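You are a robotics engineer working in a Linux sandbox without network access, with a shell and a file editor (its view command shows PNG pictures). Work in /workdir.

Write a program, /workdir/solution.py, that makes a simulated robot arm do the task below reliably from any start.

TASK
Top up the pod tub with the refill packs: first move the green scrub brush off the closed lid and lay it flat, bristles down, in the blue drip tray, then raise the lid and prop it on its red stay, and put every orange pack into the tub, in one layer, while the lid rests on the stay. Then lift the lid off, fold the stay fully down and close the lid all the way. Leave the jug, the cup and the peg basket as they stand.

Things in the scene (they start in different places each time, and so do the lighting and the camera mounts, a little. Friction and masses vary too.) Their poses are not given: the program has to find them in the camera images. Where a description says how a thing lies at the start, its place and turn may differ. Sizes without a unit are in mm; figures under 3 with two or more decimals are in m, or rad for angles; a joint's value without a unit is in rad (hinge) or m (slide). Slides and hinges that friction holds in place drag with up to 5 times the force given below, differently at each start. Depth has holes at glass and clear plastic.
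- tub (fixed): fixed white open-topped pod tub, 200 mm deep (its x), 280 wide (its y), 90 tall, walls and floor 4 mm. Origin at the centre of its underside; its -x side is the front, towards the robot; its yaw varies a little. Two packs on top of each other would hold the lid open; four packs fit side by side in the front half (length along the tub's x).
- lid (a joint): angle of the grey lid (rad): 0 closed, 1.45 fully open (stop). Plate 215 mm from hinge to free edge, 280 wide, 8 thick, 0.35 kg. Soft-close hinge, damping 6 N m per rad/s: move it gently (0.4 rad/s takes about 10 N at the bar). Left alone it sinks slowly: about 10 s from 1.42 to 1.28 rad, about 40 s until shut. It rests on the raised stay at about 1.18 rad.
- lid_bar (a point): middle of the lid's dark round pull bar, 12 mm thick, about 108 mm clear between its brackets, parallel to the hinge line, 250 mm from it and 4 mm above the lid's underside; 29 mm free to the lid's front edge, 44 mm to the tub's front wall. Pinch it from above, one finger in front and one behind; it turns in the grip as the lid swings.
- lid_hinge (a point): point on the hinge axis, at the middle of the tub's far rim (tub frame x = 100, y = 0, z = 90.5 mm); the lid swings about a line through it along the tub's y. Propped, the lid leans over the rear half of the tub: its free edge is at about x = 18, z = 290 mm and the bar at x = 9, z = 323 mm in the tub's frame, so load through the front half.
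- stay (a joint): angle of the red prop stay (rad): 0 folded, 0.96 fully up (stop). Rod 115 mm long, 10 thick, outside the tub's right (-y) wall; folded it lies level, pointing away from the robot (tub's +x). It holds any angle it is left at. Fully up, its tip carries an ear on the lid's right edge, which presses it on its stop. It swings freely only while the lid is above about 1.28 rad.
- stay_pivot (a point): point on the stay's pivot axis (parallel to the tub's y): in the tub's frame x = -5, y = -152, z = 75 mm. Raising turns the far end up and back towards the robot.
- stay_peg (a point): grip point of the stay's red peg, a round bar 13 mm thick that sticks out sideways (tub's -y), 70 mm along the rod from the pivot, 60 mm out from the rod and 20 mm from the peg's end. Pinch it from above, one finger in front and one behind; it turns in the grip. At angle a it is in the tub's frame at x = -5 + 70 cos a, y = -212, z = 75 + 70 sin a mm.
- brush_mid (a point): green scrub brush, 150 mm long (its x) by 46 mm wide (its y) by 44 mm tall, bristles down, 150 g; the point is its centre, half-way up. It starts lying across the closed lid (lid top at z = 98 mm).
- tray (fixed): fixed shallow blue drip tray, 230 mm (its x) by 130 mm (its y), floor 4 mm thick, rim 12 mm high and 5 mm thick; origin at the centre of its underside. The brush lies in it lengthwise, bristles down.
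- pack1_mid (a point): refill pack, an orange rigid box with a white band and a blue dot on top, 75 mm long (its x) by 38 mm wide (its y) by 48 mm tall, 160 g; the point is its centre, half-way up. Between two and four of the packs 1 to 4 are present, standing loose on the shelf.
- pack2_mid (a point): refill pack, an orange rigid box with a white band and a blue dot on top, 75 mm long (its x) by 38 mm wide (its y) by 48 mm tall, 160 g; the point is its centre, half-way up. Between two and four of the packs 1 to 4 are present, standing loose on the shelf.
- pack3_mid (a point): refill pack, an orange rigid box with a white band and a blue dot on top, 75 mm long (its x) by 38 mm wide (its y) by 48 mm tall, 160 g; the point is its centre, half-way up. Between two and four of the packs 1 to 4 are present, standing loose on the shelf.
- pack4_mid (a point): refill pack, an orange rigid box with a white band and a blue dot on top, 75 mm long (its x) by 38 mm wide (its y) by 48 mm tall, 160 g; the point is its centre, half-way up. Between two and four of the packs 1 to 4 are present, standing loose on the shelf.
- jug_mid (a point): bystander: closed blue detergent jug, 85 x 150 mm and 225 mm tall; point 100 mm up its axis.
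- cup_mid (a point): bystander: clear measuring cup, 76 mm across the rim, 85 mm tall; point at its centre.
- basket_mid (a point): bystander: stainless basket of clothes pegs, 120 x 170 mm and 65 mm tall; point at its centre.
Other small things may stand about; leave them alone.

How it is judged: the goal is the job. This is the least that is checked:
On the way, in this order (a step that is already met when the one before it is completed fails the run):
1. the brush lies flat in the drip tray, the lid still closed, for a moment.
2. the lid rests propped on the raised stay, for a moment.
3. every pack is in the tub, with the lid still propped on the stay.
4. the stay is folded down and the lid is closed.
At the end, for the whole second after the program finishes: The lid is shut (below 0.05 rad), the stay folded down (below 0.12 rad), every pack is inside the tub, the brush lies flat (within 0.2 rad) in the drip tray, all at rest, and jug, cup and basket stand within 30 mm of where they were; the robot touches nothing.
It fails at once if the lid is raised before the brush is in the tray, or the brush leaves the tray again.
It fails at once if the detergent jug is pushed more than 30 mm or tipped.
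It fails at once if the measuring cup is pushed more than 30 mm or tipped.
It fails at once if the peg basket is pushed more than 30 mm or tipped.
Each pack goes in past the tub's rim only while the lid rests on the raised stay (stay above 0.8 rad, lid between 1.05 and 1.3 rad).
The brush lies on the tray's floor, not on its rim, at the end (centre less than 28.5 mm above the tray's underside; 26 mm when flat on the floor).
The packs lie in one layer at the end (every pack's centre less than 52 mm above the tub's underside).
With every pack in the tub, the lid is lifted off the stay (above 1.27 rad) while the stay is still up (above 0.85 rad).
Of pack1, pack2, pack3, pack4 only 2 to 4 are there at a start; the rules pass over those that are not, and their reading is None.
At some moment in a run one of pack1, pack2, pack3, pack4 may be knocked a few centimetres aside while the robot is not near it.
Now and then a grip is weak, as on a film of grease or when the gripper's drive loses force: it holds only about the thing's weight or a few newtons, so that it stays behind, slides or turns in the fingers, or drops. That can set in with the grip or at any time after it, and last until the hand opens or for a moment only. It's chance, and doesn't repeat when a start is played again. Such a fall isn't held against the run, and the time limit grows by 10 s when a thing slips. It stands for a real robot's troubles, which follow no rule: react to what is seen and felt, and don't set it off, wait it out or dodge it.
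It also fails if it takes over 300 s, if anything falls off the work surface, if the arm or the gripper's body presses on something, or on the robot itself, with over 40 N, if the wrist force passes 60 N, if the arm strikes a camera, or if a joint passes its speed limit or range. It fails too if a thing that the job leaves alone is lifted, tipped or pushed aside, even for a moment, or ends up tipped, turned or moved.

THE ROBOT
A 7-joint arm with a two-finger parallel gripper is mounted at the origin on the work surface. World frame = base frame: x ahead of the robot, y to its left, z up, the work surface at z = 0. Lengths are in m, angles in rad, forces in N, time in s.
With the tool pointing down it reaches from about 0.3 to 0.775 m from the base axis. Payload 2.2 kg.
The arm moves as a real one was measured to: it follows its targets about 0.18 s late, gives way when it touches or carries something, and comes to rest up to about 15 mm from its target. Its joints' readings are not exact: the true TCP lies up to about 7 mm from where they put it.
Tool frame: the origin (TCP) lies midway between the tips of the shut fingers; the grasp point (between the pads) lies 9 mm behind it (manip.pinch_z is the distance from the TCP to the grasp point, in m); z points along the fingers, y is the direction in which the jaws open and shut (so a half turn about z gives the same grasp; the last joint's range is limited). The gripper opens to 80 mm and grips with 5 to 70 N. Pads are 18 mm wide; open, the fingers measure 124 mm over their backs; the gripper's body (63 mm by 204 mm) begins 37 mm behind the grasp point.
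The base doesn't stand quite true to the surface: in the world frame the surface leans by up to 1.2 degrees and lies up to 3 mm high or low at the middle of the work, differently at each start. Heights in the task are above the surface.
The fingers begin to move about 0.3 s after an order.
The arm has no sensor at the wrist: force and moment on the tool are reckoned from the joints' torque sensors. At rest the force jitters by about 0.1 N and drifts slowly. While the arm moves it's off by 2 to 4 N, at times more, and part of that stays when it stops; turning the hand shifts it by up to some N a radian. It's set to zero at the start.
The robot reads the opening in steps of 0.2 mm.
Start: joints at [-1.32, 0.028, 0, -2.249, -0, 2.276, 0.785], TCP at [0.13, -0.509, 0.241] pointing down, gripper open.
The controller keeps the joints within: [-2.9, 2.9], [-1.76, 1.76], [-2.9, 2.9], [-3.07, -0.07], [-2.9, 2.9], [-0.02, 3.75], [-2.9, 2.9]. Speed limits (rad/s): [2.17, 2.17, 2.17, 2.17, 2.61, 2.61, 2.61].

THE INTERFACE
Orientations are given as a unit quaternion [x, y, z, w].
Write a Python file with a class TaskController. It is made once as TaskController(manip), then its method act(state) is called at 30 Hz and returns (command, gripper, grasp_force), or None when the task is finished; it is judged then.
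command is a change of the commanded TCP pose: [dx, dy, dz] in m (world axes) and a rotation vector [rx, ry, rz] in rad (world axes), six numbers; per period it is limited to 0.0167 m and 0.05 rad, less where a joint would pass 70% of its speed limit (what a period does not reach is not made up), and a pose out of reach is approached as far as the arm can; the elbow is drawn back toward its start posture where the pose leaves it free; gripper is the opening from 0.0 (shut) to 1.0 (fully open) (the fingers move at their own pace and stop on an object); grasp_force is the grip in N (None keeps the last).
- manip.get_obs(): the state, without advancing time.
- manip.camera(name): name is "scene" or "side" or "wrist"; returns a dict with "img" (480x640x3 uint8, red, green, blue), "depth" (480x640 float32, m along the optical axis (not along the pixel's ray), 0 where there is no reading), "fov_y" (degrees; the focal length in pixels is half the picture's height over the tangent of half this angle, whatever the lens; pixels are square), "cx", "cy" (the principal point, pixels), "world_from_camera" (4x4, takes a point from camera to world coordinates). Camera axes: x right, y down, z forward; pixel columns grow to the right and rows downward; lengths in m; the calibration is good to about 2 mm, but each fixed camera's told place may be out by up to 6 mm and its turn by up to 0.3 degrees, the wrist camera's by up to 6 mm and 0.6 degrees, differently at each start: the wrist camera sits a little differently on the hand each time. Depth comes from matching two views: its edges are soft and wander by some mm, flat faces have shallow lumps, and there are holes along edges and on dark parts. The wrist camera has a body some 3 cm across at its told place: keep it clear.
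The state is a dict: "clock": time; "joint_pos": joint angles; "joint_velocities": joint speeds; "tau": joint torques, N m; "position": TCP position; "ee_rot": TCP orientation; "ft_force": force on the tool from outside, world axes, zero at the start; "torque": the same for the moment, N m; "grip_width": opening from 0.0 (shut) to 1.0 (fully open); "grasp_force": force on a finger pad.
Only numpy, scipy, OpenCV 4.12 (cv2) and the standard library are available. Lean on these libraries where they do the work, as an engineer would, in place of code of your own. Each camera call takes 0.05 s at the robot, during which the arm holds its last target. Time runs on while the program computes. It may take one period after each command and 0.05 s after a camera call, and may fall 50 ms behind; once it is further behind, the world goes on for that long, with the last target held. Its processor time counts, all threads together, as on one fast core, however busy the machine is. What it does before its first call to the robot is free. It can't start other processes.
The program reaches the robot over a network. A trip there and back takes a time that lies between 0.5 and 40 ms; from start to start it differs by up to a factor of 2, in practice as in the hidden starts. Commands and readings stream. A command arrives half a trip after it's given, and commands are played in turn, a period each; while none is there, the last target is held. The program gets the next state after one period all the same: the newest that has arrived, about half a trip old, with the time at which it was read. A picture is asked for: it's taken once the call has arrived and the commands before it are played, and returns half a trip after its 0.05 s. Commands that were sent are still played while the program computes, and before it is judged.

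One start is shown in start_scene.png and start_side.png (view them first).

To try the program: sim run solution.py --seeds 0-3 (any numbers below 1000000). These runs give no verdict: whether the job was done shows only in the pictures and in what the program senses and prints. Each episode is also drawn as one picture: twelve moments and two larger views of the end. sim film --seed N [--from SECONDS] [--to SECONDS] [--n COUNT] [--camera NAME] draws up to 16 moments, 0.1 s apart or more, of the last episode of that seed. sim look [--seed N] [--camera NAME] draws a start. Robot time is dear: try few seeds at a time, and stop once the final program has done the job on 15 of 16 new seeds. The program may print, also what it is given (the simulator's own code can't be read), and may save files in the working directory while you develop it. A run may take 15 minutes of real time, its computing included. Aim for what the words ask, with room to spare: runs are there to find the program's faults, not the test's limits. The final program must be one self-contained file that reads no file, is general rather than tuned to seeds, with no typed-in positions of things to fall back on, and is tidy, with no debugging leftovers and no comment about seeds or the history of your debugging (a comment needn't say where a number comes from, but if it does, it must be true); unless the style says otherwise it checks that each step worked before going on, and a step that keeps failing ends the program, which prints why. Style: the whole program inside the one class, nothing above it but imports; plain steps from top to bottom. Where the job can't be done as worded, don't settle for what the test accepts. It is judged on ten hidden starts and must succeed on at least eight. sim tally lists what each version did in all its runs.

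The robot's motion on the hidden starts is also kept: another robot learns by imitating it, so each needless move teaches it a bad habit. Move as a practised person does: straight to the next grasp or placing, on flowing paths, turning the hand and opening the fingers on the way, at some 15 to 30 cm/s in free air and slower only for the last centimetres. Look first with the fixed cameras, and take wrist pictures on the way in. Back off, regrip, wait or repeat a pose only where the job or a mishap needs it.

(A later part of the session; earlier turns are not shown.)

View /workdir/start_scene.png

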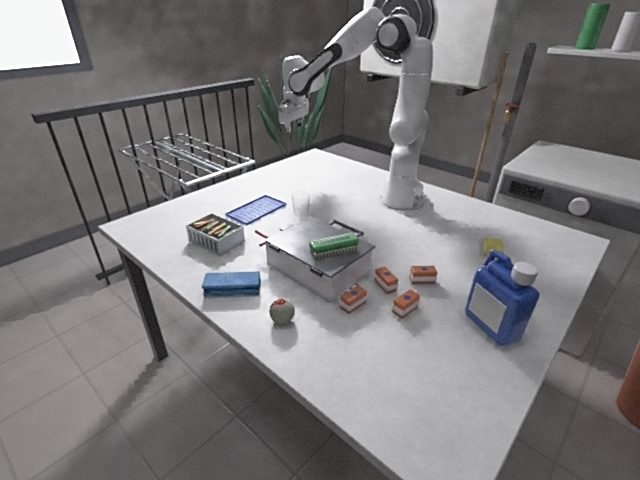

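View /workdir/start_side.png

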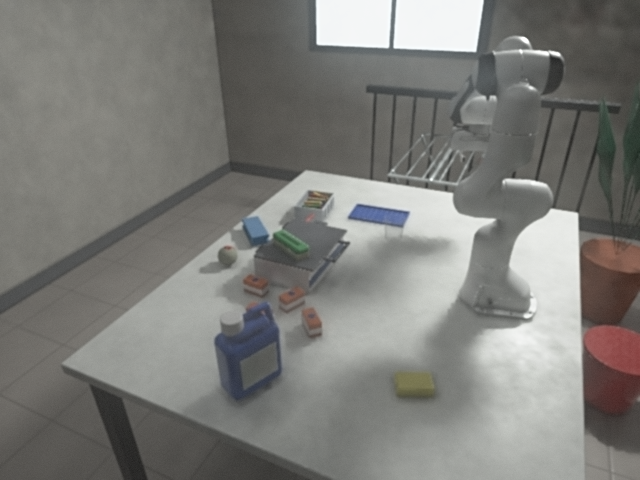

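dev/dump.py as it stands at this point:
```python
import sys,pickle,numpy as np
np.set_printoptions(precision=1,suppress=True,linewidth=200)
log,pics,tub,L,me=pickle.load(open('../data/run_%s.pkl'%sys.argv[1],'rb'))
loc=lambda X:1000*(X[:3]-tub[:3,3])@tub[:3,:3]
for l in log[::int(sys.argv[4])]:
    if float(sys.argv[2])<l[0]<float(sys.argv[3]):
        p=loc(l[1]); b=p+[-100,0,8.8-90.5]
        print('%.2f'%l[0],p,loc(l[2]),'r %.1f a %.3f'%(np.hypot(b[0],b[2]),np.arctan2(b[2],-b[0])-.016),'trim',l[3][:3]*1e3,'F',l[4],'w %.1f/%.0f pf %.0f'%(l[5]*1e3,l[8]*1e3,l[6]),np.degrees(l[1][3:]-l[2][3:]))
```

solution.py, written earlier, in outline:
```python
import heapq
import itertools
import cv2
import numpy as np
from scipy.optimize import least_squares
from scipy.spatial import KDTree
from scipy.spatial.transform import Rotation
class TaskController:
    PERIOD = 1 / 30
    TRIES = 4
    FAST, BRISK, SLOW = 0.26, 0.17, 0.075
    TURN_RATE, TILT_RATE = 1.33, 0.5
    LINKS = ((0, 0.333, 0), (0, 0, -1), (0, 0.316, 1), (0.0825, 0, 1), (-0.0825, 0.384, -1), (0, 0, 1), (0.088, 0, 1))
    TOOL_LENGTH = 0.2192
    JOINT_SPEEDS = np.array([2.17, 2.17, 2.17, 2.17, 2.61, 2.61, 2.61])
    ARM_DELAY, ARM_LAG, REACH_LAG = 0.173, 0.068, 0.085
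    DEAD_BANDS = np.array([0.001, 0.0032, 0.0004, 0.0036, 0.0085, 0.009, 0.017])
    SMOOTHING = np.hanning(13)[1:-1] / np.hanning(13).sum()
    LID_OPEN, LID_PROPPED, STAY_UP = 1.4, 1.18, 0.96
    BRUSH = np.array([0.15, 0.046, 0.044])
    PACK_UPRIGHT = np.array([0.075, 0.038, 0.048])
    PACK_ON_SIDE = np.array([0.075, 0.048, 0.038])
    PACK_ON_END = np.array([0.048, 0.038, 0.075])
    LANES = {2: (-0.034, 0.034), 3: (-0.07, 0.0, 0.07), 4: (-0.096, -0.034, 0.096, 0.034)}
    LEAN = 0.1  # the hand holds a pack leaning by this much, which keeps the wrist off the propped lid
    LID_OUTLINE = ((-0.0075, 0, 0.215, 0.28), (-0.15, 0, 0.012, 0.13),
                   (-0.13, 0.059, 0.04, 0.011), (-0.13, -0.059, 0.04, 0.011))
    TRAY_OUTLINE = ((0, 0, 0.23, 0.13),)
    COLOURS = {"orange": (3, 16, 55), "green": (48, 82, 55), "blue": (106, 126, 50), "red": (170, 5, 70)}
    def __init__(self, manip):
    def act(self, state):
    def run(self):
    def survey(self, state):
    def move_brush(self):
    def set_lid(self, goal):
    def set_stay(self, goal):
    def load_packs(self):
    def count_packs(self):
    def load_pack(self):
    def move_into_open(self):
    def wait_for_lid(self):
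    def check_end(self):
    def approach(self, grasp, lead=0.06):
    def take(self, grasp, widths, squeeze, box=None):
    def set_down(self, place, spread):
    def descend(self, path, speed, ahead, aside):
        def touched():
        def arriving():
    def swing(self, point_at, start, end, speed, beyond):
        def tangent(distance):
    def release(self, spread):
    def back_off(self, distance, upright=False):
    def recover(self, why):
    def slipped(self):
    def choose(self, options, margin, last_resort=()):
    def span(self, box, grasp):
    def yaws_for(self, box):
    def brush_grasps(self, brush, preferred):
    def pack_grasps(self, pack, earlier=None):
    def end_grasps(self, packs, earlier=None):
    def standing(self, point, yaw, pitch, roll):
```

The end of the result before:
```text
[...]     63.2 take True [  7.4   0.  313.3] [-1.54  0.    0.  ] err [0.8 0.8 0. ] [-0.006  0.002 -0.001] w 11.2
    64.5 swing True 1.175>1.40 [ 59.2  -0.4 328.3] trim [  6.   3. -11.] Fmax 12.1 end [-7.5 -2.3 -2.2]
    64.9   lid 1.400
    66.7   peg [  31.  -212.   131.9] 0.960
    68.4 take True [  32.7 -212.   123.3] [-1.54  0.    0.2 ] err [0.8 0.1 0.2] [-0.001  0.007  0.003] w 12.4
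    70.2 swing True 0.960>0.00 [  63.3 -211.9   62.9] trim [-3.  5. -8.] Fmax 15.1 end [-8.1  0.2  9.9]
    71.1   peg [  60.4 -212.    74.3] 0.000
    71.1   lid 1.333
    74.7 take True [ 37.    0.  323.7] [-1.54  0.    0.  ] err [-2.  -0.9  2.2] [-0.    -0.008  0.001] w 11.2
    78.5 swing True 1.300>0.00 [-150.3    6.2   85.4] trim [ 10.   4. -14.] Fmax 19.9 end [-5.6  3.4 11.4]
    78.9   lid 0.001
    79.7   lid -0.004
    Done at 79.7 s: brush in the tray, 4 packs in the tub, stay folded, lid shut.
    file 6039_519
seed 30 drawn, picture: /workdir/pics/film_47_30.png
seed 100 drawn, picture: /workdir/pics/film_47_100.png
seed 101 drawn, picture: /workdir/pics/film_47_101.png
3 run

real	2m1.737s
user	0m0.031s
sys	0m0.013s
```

```bash
cd /workdir/dev; python3 pl.py 6082_483 30 78; python3 dump.py 6082_483 35.6 46.2 5; cd ..; sim film --seed 100 --from 36 --to 55 --n 16 --camera side
```

View /workdir/dev/w.png

```text
[-0.00018361 -0.00292994 -0.00047799]
q range [-1.32 -0.3  -0.23 -2.63 -0.27  1.75 -2.84] [ 0.85  0.98  0.54 -1.38  0.2   2.99  2.62]
35.62 [-67.8 299.4 125.6] [-53.6 354.8  96.4] r 173.5 a 0.240 trim [-3.   6.5  4.6] F [-1.4  2.7  1.6] w 59.9/60 pf 0 [-9.7 -1.2  5.2]
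35.79 [-61.9 333.3 121.3] [-61.4 362.5  71.4] r 166.7 a 0.224 trim [-6.7  8.6  4.9] F [-3.   1.8  1.3] w 59.9/60 pf 0 [-2.9 -0.7  1.4]
36.05 [-55.  342.9  90.9] [-62.9 364.   66.4] r 155.3 a 0.043 trim [-8.7  4.4  2.2] F [-3.1  1.6  1.5] w 59.9/60 pf 0 [-0.3  0.  -0.6]
36.22 [-56.  345.8  75.4] [-62.9 364.   83.6] r 156.1 a -0.056 trim [-8.5 -0.9 -2.2] F [-0.3 -0.6  1.4] w 59.9/60 pf 0 [-0.6  0.1 -1.3]
36.38 [-60. 355.  67.] [-63.1 364.1 112.1] r 160.7 a -0.108 trim [-7.9 -4.3 -2.7] F [-3.2  1.9  1.3] w 59.9/60 pf 0 [ 9.6  1.  -2.2]
36.55 [-61.5 364.9  73. ] [-63.3 364.1 126.7] r 161.7 a -0.070 trim [-7.6 -3.8 -2.6] F [-3.2  0.9 -0.8] w 59.9/60 pf 0 [21.9  2.  -3.3]
36.72 [-52.5 371.1  95.9] [-63.5 364.2 138.5] r 153.1 a 0.077 trim [-3.4 -1.2 -3.4] F [-3.9  3.5  0.4] w 59.9/60 pf 0 [29.5  2.7 -3.4]
36.88 [-46.7 374.8 122.2] [-63.8 364.2 150.3] r 152.1 a 0.253 trim [ 4.4  2.5 -1.7] F [-0.7  1.   1.2] w 59.9/60 pf 0 [32.4  2.9 -3.5]
37.05 [-53.  376.2 136.1] [-64.3 364.3 162.1] r 162.3 a 0.326 trim [9.  6.9 0.4] F [-2.8  4.4  1.5] w 59.9/60 pf 0 [33.5  2.2 -3.5]
37.22 [-61.3 373.6 142.9] [-64.8 364.5 173.9] r 172.5 a 0.346 trim [10.  10.7 -0.1] F [-4.   3.8  0.2] w 59.9/60 pf 0 [33.7  1.4 -3. ]
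37.38 [-64.5 367.1 151.7] [-65.8 364.7 185.7] r 178.8 a 0.386 trim [ 9.6 11.8 -1.9] F [-5.5  5.6 -0.1] w 59.9/60 pf 0 [33.2  1.2 -2.3]
37.55 [-65.1 361.6 165.4] [-69.2 365.5 194.7] r 185.1 a 0.453 trim [ 9.3 10.4 -2.7] F [-4.9  3.   1.3] w 59.9/60 pf 0 [32.6  1.2 -2.2]
37.72 [-66.6 360.6 180.5] [-72.3 366.2 183.4] r 193.7 a 0.519 trim [ 8.6  8.8 -2.1] F [-4.   6.2  0.4] w 59.9/60 pf 0 [32.3  1.1 -2.6]
37.88 [-68.8 362.5 191.9] [-74.1 366.6 171.8] r 201.6 a 0.562 trim [ 7.9  7.9 -0.9] F [-1.7  4.8  1.9] w 59.9/60 pf 0 [32.4  1.5 -3.1]
38.05 [-74.4 363.4 190.4] [-75.7 367.  160.1] r 205.5 a 0.541 trim [ 6.4  7.2 -0. ] F [-2.5  8.   4.9] w 59.9/60 pf 0 [32.3  1.3 -2.9]
38.22 [-79.8 361.2 178.9] [-77.  367.3 148.4] r 204.3 a 0.480 trim [3.3 5.5 0.3] F [-1.7  6.4  2.3] w 59.9/60 pf 0 [32.2  1.1 -2.4]
38.38 [-83.7 357.7 164.8] [-78.4 367.6 136.5] r 201.7 a 0.409 trim [-0.5  2.2 -0.5] F [-1.2  7.7  0.5] w 59.9/60 pf 0 [32.2  1.3 -1.8]
38.55 [-84.1 357.3 153.3] [-81.8 368.4 100.9] r 197.5 a 0.355 trim [-4.2 -1.6 -1.3] F [-0.9  8.2  2.8] w 59.9/60 pf 0 [27.3  1.5 -1.3]
38.72 [-81.8 360.1 142.7] [-84.6 369.   69.5] r 191.7 a 0.308 trim [-6.  -4.3 -1. ] F [-1.2  7.5  3.2] w 59.9/60 pf 0 [14.7  1.3 -0.9]
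38.88 [-81.6 364.8 123.2] [-85.1 369.2  63.7] r 186.3 a 0.208 trim [-6.3 -5.4  0.7] F [1.4 6.9 2.6] w 59.9/60 pf 0 [ 4.8  0.9 -0.7]
39.05 [-84.6 366.4  88.8] [-85.1 369.2  63.7] r 184.7 a 0.023 trim [-7.2 -6.   1.6] F [0.1 6.5 1.9] w 59.9/60 pf 0 [ 0.6  1.2 -0.5]
39.22 [-84.7 366.9  61.8] [-84.  369.1  56.3] r 185.8 a -0.123 trim [-7.2 -7.  -1. ] F [-0.7  7.8 -1.2] w 59.9/60 pf 0 [-0.6  1.2 -0.8]
39.38 [-83.9 370.   57.2] [-82.2 369.1  43.9] r 185.5 a -0.148 trim [-6.7 -6.7 -4.2] F [-1.4  6.5  0.8] w 59.9/60 pf 0 [-0.8  0.6 -0.7]
39.55 [-80.6 373.7  61. ] [-80.3 369.1  31.5] r 181.8 a -0.130 trim [-4.8 -4.9 -4. ] F [-0.2  6.4  0.5] w 59.9/60 pf 0 [-1.  -0.2 -0.5]
39.72 [-79.7 373.3  58.6] [-79.9 369.   29.1] r 181.2 a -0.144 trim [-3.1 -3.3 -0.4] F [-1.5  7.3  2. ] w 59.9/60 pf 0 [-1.3 -0.6  0.1]
39.88 [-80.6 371.4  46.2] [-79.9 369.   29.1] r 184.1 a -0.210 trim [-2.8 -2.4  2.9] F [0.6 7.6 2.4] w 59.9/60 pf 0 [-1.2 -0.5  0.6]
40.05 [-81.6 369.1  31.9] [-79.9 369.   29.1] r 188.3 a -0.284 trim [-3.5 -2.4  3.2] F [-0.3  7.1  0.3] w 59.9/0 pf 0 [-0.6 -0.3  0.5]
40.22 [-81.3 368.8  26.6] [-79.9 369.   29.1] r 189.5 a -0.311 trim [-4.1 -2.6  1.8] F [ 2.3  5.8 -1.2] w 59.9/0 pf 0 [-0.1 -0.1  0.3]
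40.38 [-79.7 370.1  28.3] [-79.9 369.   29.1] r 187.5 a -0.305 trim [-4.1 -2.3  1.5] F [0.6 5.9 1.2] w 54.6/0 pf 0 [ 0.2 -0.2  0. ]
40.55 [-78.9 370.8  29.1] [-79.9 369.   29.1] r 186.5 a -0.302 trim [-4.1 -2.3  1.5] F [-2.5  6.2  6.7] w 39.0/0 pf 44 [ 0.4 -0.3 -0.1]
40.72 [-78.7 370.9  29.1] [-84.  369.1  56. ] r 186.3 a -0.302 trim [-3.4 -1.4  1.5] F [-1.8  7.3  2.5] w 38.8/0 pf 43 [ 0.6 -0.3 -0.1]
40.88 [-78.7 370.9  29.2] [-88.  369.2  83. ] r 186.2 a -0.302 trim [-2.8 -0.8  1.3] F [-1.8  8.3  0.6] w 37.3/0 pf 23 [ 0.7 -0.3 -0.1]
41.05 [-79.2 370.2  34.5] [-86.1 343.2  99.5] r 185.3 a -0.273 trim [-1.8 -0.5 -2.2] F [ 1.9  6.2 -1.6] w 37.6/0 pf 45 [-8.1 -0.5 -0.2]
41.22 [-77.9 371.7  57.9] [-82.6 310.5 112.3] r 179.5 a -0.149 trim [ 1.5  0.4 -6.9] F [-0.3  6.4 -2.3] w 37.6/0 pf 45 [-18.8  -1.2  -0.8]
41.38 [-79.4 363.8  88.9] [-79.1 277.8 123.6] r 179.6 a 0.024 trim [ 5.1  2.9 -7.1] F [ 0.2  9.7 -1.6] w 37.6/0 pf 45 [-26.3  -2.2  -1.6]
41.55 [-79.7 332.1 109.6] [-75.6 245.  133.5] r 181.8 a 0.138 trim [ 6.8  4.6 -4.8] F [-0.2  9.   0.5] w 37.6/0 pf 45 [-29.   -1.9  -1.1]
41.72 [-76.3 291.  120.4] [-72.1 212.3 142. ] r 180.5 a 0.200 trim [ 8.5  2.1 -3.4] F [-0.4  8.3 -1.1] w 37.6/0 pf 45 [-29.5  -1.6  -0.3]
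41.88 [-74.6 256.2 127.4] [-68.6 179.6 149.1] r 180.5 a 0.240 trim [ 9.4 -1.2 -3.7] F [-0.3  8.8 -0.6] w 37.6/0 pf 45 [-28.9  -1.9   0.1]
42.05 [-74.4 227.4 135.3] [-65.2 146.9 154.7] r 182.5 a 0.282 trim [ 9.  -2.4 -4.6] F [-2.1  7.7 -0.6] w 37.6/0 pf 45 [-27.9  -2.2   0. ]
42.22 [-72.2 197.8 144.2] [-61.7 114.4 158.9] r 183.2 a 0.332 trim [ 8.3 -2.1 -5. ] F [-1.8  7.5 -0.7] w 37.6/0 pf 45 [-27.   -2.   -0.1]
42.38 [-67.9 164.4 151.8] [-58.3  81.9 161.6] r 181.9 a 0.380 trim [ 8.  -2.3 -4.8] F [-4.8  7.9 -1.1] w 37.6/0 pf 45 [-26.4  -1.6  -0. ]
42.55 [-64.  130.9 156.7] [-54.9  50.1 163. ] r 180.4 a 0.413 trim [ 7.8 -3.1 -4.6] F [-4.1  5.6 -0.5] w 37.6/0 pf 45 [-26.4  -2.1   0.1]
42.72 [-60.6  99.  159.8] [-53.1  34.  151.9] r 178.5 a 0.437 trim [ 7.6 -3.4 -4.8] F [-4.6  5.4  0.4] w 37.6/0 pf 45 [-21.5  -2.3  -0.1]
42.88 [-57.1  67.6 161.6] [-53.1  34.  123.5] r 176.2 a 0.455 trim [ 7.4 -3.5 -5. ] F [-4.5  5.3 -1.1] w 37.6/0 pf 45 [-11.3  -1.7  -0.2]
43.05 [-55.1  41.6 158.2] [-53.1  34.   95.1] r 172.9 a 0.442 trim [ 7.2 -3.8 -5.2] F [-3.   4.  -1.3] w 37.6/0 pf 45 [-3.6 -1.1 -0.1]
43.22 [-58.   33.  142.4] [-53.1  34.   66.8] r 169.2 a 0.351 trim [ 5.1 -4.7 -3.5] F [-3.5  5.6 -0.1] w 37.6/0 pf 45 [ 0.  -0.4  0.1]
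43.38 [-59.3  35.6 116. ] [-58.5  35.4 121.9] r 162.9 a 0.196 trim [ 2.3 -3.7 -1.5] F [-3.3  2.8 15.5] w 37.6/0 pf 45 [ 0.2  0.  -0. ]
43.55 [-53.   36.9 106.7] [-54.7  34.4 151.4] r 155.1 a 0.146 trim [ 3.  -2.5  7.5] F [-2.6  4.8 12.1] w 37.6/0 pf 45 [ 1.   1.8 -0.3]
43.72 [-58.2  36.7 108.3] [-53.1  34.  163.2] r 160.5 a 0.151 trim [ 3.3 -2.   6.7] F [-2.6  5.9 -1.2] w 37.6/0 pf 45 [ 1.7  0.4 -0.1]
43.88 [-58.6  36.3 118.2] [-53.1  34.  163.2] r 162.8 a 0.210 trim [ 2.1 -1.4 -1.5] F [-4.   4.9 -2. ] w 37.6/0 pf 45 [ 1.1 -0.5 -0.2]
44.05 [-53.5  34.9 145.2] [-53.1  34.  163.2] r 166.1 a 0.376 trim [ 2.4 -1.1 -6.7] F [-3.4  4.5 -0.4] w 37.6/0 pf 45 [ 0.2 -0.3 -0.3]
44.22 [-52.9  33.6 164.3] [-53.1  34.  158.3] r 173.8 a 0.479 trim [ 2.6 -1.3 -5.4] F [-3.5  3.4 -0.2] w 37.6/0 pf 45 [-0.1  0.1 -0.2]
44.38 [-53.5  33.9 167.6] [-53.1  34.  145.9] r 175.9 a 0.494 trim [ 2.4 -1.3 -3.2] F [-3.8  2.8 -1.4] w 37.6/0 pf 45 [-0.1  0.  -0.2]
44.55 [-54.2  34.2 165.6] [-53.1  34.  133.5] r 175.5 a 0.482 trim [ 2.1 -1.2 -1.6] F [-4.5  4.1  0.6] w 37.6/0 pf 45 [-0.1 -0.1 -0.1]
44.72 [-55.1  34.4 155.4] [-53.1  34.  121.1] r 171.7 a 0.427 trim [ 1.3 -0.9 -0.2] F [-3.3  4.7  1.7] w 37.6/0 pf 45 [-0.1 -0.6 -0. ]
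44.88 [-55.3  35.  139.4] [-53.1  34.  108.7] r 165.7 a 0.340 trim [ 0.4 -0.4 -0.7] F [-3.2  5.5  0.9] w 37.6/0 pf 45 [-0.1 -0.6 -0. ]
45.05 [-54.6  35.6 124.6] [-53.1  34.   96.3] r 160.5 a 0.255 trim [-0.1  0.3 -2.2] F [-3.1  4.1 -1.5] w 37.6/0 pf 45 [-0.2 -0.5 -0.1]
45.22 [-53.9  35.8 113.1] [-53.1  34.   83.9] r 157.0 a 0.185 trim [-0.3  1.1 -3.3] F [-4.   4.5 -0.2] w 37.6/0 pf 45 [-0.2 -0.3 -0.1]
45.38 [-52.5  35.6 105.1] [-53.2  35.5 105.4] r 154.3 a 0.137 trim [-0.3  1.6 -3.3] F [-3.8  3.8  8.6] w 37.6/46 pf 45 [ 0.   0.2 -0. ]
45.74 [-51.1  35.9 106. ] [-53.2  35.3 111.3] r 153.1 a 0.143 trim [-0.3  1.6 -3.3] F [-3.7  5.   0.1] w 39.8/46 pf 0 [ 0.3  0.6 -0. ]
45.91 [-51.2  36.3 106. ] [-53.2  34.2 140.8] r 153.2 a 0.143 trim [ 1.   1.9 -2.8] F [-4.5  4.3  0.1] w 45.3/46 pf 0 [ 0.4  0.6 -0.1]
46.17 [-52.6  35.  109.7] [-63.4  34.  155.5] r 155.1 a 0.166 trim [ 1.3  1.9 -4.5] F [-5.1  6.   0.9] w 45.6/60 pf 0 [10.8  0.1  1.4]
picture: /workdir/pics/part_1_100.png
```

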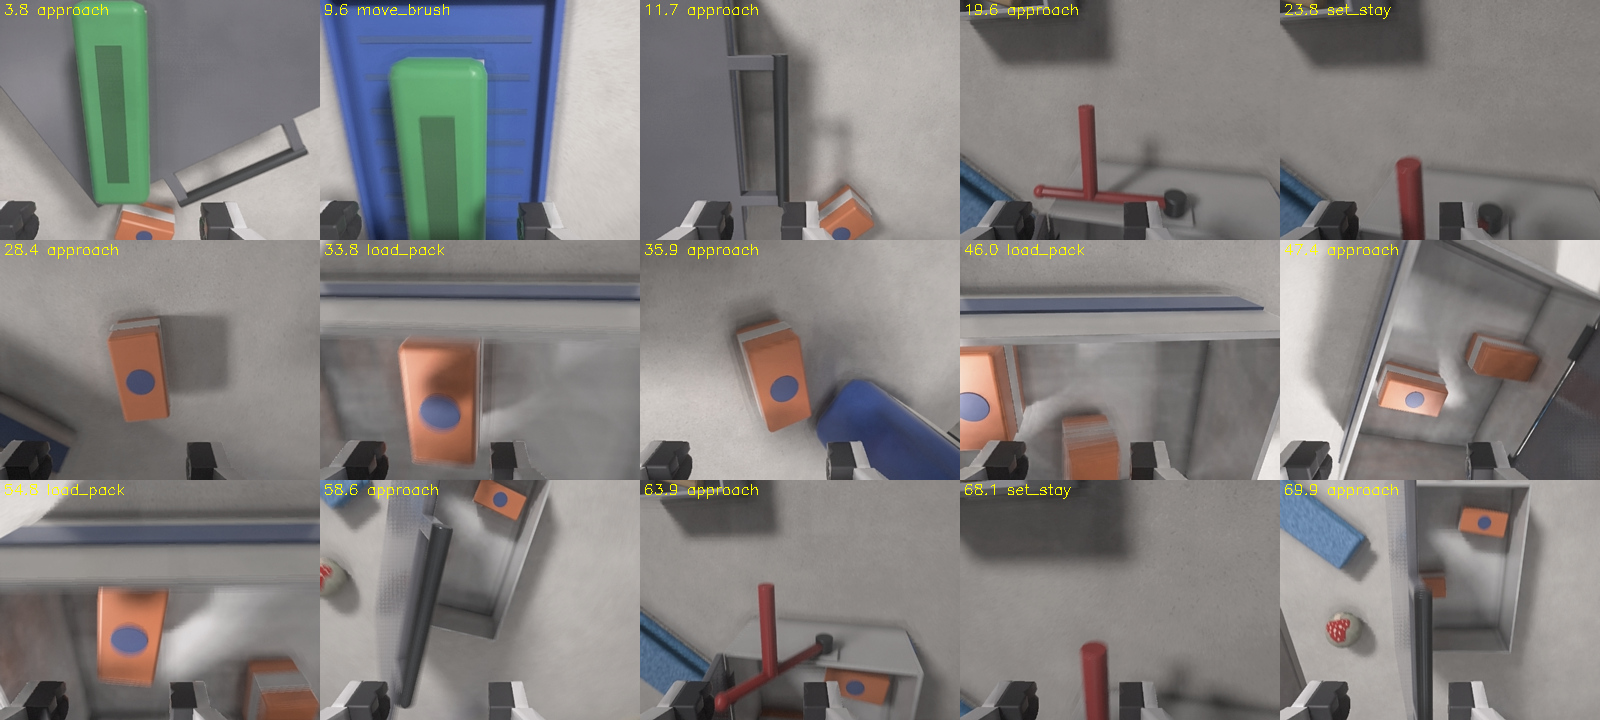

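```bash
cd /workdir/dev; cat > lat.py <<'E'
import sys; sys.path.insert(0,'..')
import pickle,numpy as np
from solution import TaskController as TC
np.set_printoptions(precision=1,suppress=True,linewidth=200)
p=TC(None)
for f in sys.argv[1:]:
  log,pics,tub,L,me=pickle.load(open('../data/run_%s.pkl'%f,'rb'))
  t=np.array([l[0] for l in log]);P=np.array([l[1] for l in log]);p.tub=tub;print(f)
  for c,n,v,_ in pics:
    i=np.searchsorted(t,c); vel=(P[i+1]-P[i])/(t[i+1]-t[i]); vv=vel[:3]@tub[:3,:3]*1e3
    a=p.within(tub,v['points'].reshape(-1,3))*1e3; g=a[abs(a[:,2])<7]
    s='%.1f %-11s dt %.2f v %s w %.2f table %.1f'%(c,n,t[i+1]-t[i],vv,vel[3],np.median(g[:,2]) if len(g)>500 else np.nan)
    q=p.within(tub,p.gather([v],.05,.2,'red'))*1e3; q=q[(abs(q[:,0]-50)<45)&(q[:,1]>-245)&(q[:,1]<-180)]
    if len(q)>50: s+=' pegend %.1f'%np.percentile(q[:,1],1)
    if n=='approach' and c<14:
        p.refine_tub(v); s+=' tub %s'%(p.within(tub,p.tub[:3,3])*1e3); p.tub=tub
    if n!='set_stay' and c>25: s+=str([(p.within(tub,k[:3,3])*1e3).round(1).tolist() for k,_ in p.find_packs([v]) if p.within(tub,k[:3,3])[1]>.14])
    print('  ',s)
E
python3 lat.py 6082_483 6039_519 5660_-881 5981_722
```

```text
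6082_483
   3.8 approach    dt 0.12 v [  12.7   32.4 -106.3] w 0.05 table -4.5 tub [ 5.6 -1.8  0.4]
   9.6 move_brush  dt 0.13 v [ 14.2  -7.3 220.1] w -0.00 table 2.0
   11.7 approach    dt 0.12 v [-27.8  22.4 -87.9] w -0.21 table -2.9 tub [ 0.  0. -0.]
   19.6 approach    dt 0.13 v [  25.3   -2.6 -148.5] w -0.00 table 0.5 pegend -230.8
   23.8 set_stay    dt 0.12 v [ -7.7  -5.9 183.1] w 0.01 table 0.4 pegend -230.5
   28.4 approach    dt 0.12 v [  -4.9   37.3 -120.8] w 0.42 table -1.5[[-218.2, 151.8, 46.5]]
   33.8 load_pack   dt 0.12 v [ 16.5   1.8 209.7] w 0.02 table 3.1[]
   35.9 approach    dt 0.12 v [  32.1   27.3 -127. ] w 0.13 table -3.2[[-80.0, 369.1, 44.8]]
   46.0 load_pack   dt 0.12 v [-8.2 -5.6  9.5] w 0.00 table 2.0[]
   47.4 approach    dt 0.12 v [ 18.4   4.6 -47.4] w -0.59 table 2.7[]
   54.8 load_pack   dt 0.13 v [ 16.2  -0.4 208.4] w -0.01 table 3.2[]
   58.6 approach    dt 0.12 v [91.8 15.1 26.8] w -1.21 table -1.8[]
   63.9 approach    dt 0.13 v [  27.5  -37.2 -141. ] w -0.00 table 0.4 pegend -231.3[]
   68.1 set_stay    dt 0.12 v [  1.   -6.3 178. ] w 0.03 table 0.3 pegend -230.0
   69.9 approach    dt 0.12 v [ 27.  188.3 -13.4] w -0.01 table -0.1[]
6039_519
   3.8 approach    dt 0.12 v [  16.2   49.8 -116.3] w 0.11 table -2.9 tub [ 7.5 -3.3  0.3]
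   9.4 move_brush  dt 0.12 v [ 15.1 -14.8 218.4] w 0.05 table 0.6
   11.6 approach    dt 0.11 v [ -0.8  31.8 -70.9] w -0.26 table -2.6 tub [-0.   0.3 -0. ]
   19.5 approach    dt 0.12 v [  20.7   -2.  -135.6] w 0.00 table -0.2 pegend -234.8
   23.7 set_stay    dt 0.12 v [ -4.9 -12.6 183.4] w 0.00 table -0.3 pegend -233.6
   28.4 approach    dt 0.12 v [  37.7   12.7 -157.3] w 0.02 table 0.8[[34.4, 239.3, 48.4]]
   34.4 load_pack   dt 0.11 v [ 27.9  -4.3 208.8] w 0.01 table 2.3[]
   36.4 approach    dt 0.12 v [-11.3  52.5 -96.3] w -0.01 table 0.5[[-70.9, 291.8, 48.1]]
   42.2 load_pack   dt 0.12 v [ 24.9  -0.5 206.4] w 0.01 table 2.7[]
   44.1 approach    dt 0.12 v [ -15.5   69.5 -100.2] w 0.09 table 0.1[[-172.7, 337.1, 48.0]]
   49.5 load_pack   dt 0.12 v [ 15.  -13.  202.2] w 0.00 table -0.9[]
   51.8 approach    dt 0.11 v [-49.9  33.6 -56.5] w -1.18 table -0.0[[-147.4, 162.6, 47.3]]
   57.8 load_pack   dt 0.12 v [  3.5  -5.  202.4] w -0.02 table 2.4[]
   61.6 approach    dt 0.12 v [ 89.7 -18.4  26.7] w -1.21 table -2.1[]
   66.7 approach    dt 0.12 v [  23.5  -32.  -143.9] w 0.01 table -0.1 pegend -234.0[]
   71.1 set_stay    dt 0.12 v [ -4.  -13.7 175.3] w 0.02 table -0.6 pegend -234.0
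   72.9 approach    dt 0.11 v [  5.7 188.4   7. ] w -0.01 table -0.7[]
5660_-881
   3.0 approach    dt 0.12 v [   4.3   50.7 -108.3] w -0.06 table -4.5 tub [ 2.7 -3.3 -0.7]
   8.4 move_brush  dt 0.12 v [ 12.2 -15.3 215.9] w -0.03 table 0.9
   10.3 approach    dt 0.12 v [ -33.4   29.2 -103.7] w -0.30 table -3.6 tub [-0.   0.4 -0. ]
   18.2 approach    dt 0.12 v [  19.8   -3.5 -141.1] w -0.00 table -0.6 pegend -232.4
   22.4 set_stay    dt 0.12 v [-13.3 -17.  186.8] w 0.01 table -0.4 pegend -230.2
   26.7 approach    dt 0.12 v [   6.5   51.6 -148.7] w 0.29 table -1.1[[-146.8, 451.8, 45.5], [-72.0, 360.7, 46.9]]
   33.2 load_pack   dt 0.12 v [ 23.4 -19.2 222.3] w -0.02 table 1.2[]
   35.8 approach    dt 0.12 v [-22.5  56.1 -94. ] w -0.08 table -1.0[[-146.5, 457.6, 47.1], [-40.9, 537.8, 47.7]]
   42.1 load_pack   dt 0.11 v [ 22.1  -8.5 206. ] w 0.02 table 1.1[]
   44.6 approach    dt 0.11 v [   8.    89.2 -101.2] w -0.01 table -0.8[[-37.2, 532.7, 46.8], [-151.5, 586.6, 44.9]]
   50.6 load_pack   dt 0.11 v [ 24.6  -4.  203.7] w 0.01 table -3.4[]
   53.1 approach    dt 0.11 v [  4.3  58.5 -79.9] w 0.11 table -0.7[[-155.5, 592.6, 47.5]]
   54.4 load_pack   dt 0.11 v [-3.9  2.9 -1.4] w -0.04 table -0.5[[-157.2, 593.3, 47.7]]
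   60.8 approach    dt 0.11 v [  7.1  -1.4 -43. ] w -0.33 table -0.2[[-196.5, 538.3, 47.7]]
   67.3 load_pack   dt 0.11 v [ 16.8 -16.3 201.6] w -0.02 table -0.4[]
   71.1 approach    dt 0.11 v [95.3 15.6 29.6] w -1.20 table -2.2[]
   76.2 approach    dt 0.11 v [  22.4  -24.5 -142.9] w 0.01 table -1.1 pegend -232.5[]
   80.5 set_stay    dt 0.11 v [ -9.3 -20.5 177.4] w 0.01 table 1.2 pegend -230.3
   82.3 approach    dt 0.12 v [ 25.  176.5  29.8] w -0.01 table -0.9[]
5981_722
   3.6 approach    dt 0.12 v [  30.6   44.5 -135.8] w 0.00 table -5.0 tub [ 4.5 -3.1 -0.9]
   9.9 move_brush  dt 0.11 v [  7.4  -4.1 202.7] w -0.01 table 2.0
   12.3 approach    dt 0.12 v [ -14.9   35.6 -141.9] w -0.15 table -4.0 tub [-0.   0.4 -0. ]
   20.1 approach    dt 0.12 v [  35.3    6.7 -119. ] w 0.02 table -0.6 pegend -231.5
   24.6 set_stay    dt 0.12 v [-13.9  -9.9 208.5] w 0.01 table -0.7 pegend -230.9
   27.8 approach    dt 0.12 v [ -13.1   50.8 -156.1] w 0.25 table -1.9[[-97.0, 221.2, 46.1]]
   34.1 load_pack   dt 0.12 v [ 16.4  10.8 191.8] w 0.01 table 1.5[]
   35.9 approach    dt 0.12 v [ -46.4   41.8 -118.7] w -0.22 table -2.2[[-226.9, 176.1, 45.6]]
   42.0 load_pack   dt 0.11 v [ 15.    2.6 196. ] w -0.02 table 1.8[]
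   44.1 approach    dt 0.12 v [ -33.4   66.  -145. ] w -0.10 table -1.6[[-191.3, 363.7, 46.3], [-77.6, 421.6, 48.0]]
   50.2 load_pack   dt 0.11 v [ 19.5 -10.7 196.7] w -0.01 table -2.8[]
   52.3 approach    dt 0.11 v [ -60.5   94.5 -150.5] w -0.24 table -1.9[[-72.7, 417.6, 45.9]]
   53.5 load_pack   dt 0.12 v [0.2 9.1 1.3] w -0.01 table -1.2[[-72.8, 419.5, 46.6]]
   60.3 approach    dt 0.12 v [ -39.2  -19.2 -120.1] w 0.27 table -1.5[[-38.7, 363.0, 46.9]]
   64.5 approach    dt 0.12 v [  16.3   83.5 -156.5] w -0.08 table -1.1[[-38.9, 366.5, 46.9]]
   70.6 load_pack   dt 0.12 v [ 16.   -3.3 195.7] w 0.00 table -1.6[]
   74.5 approach    dt 0.12 v [89.4 -4.3 14.5] w -1.16 table -2.6[]
   79.6 approach    dt 0.11 v [  20.9  -35.9 -148.1] w 0.01 table -1.0 pegend -231.9[]
   84.0 set_stay    dt 0.12 v [-14.  -12.3 200.1] w 0.02 table -0.4 pegend -230.8
   85.8 approach    dt 0.11 v [ 15.4 195.8  18.1] w 0.02 table -0.8[]
```

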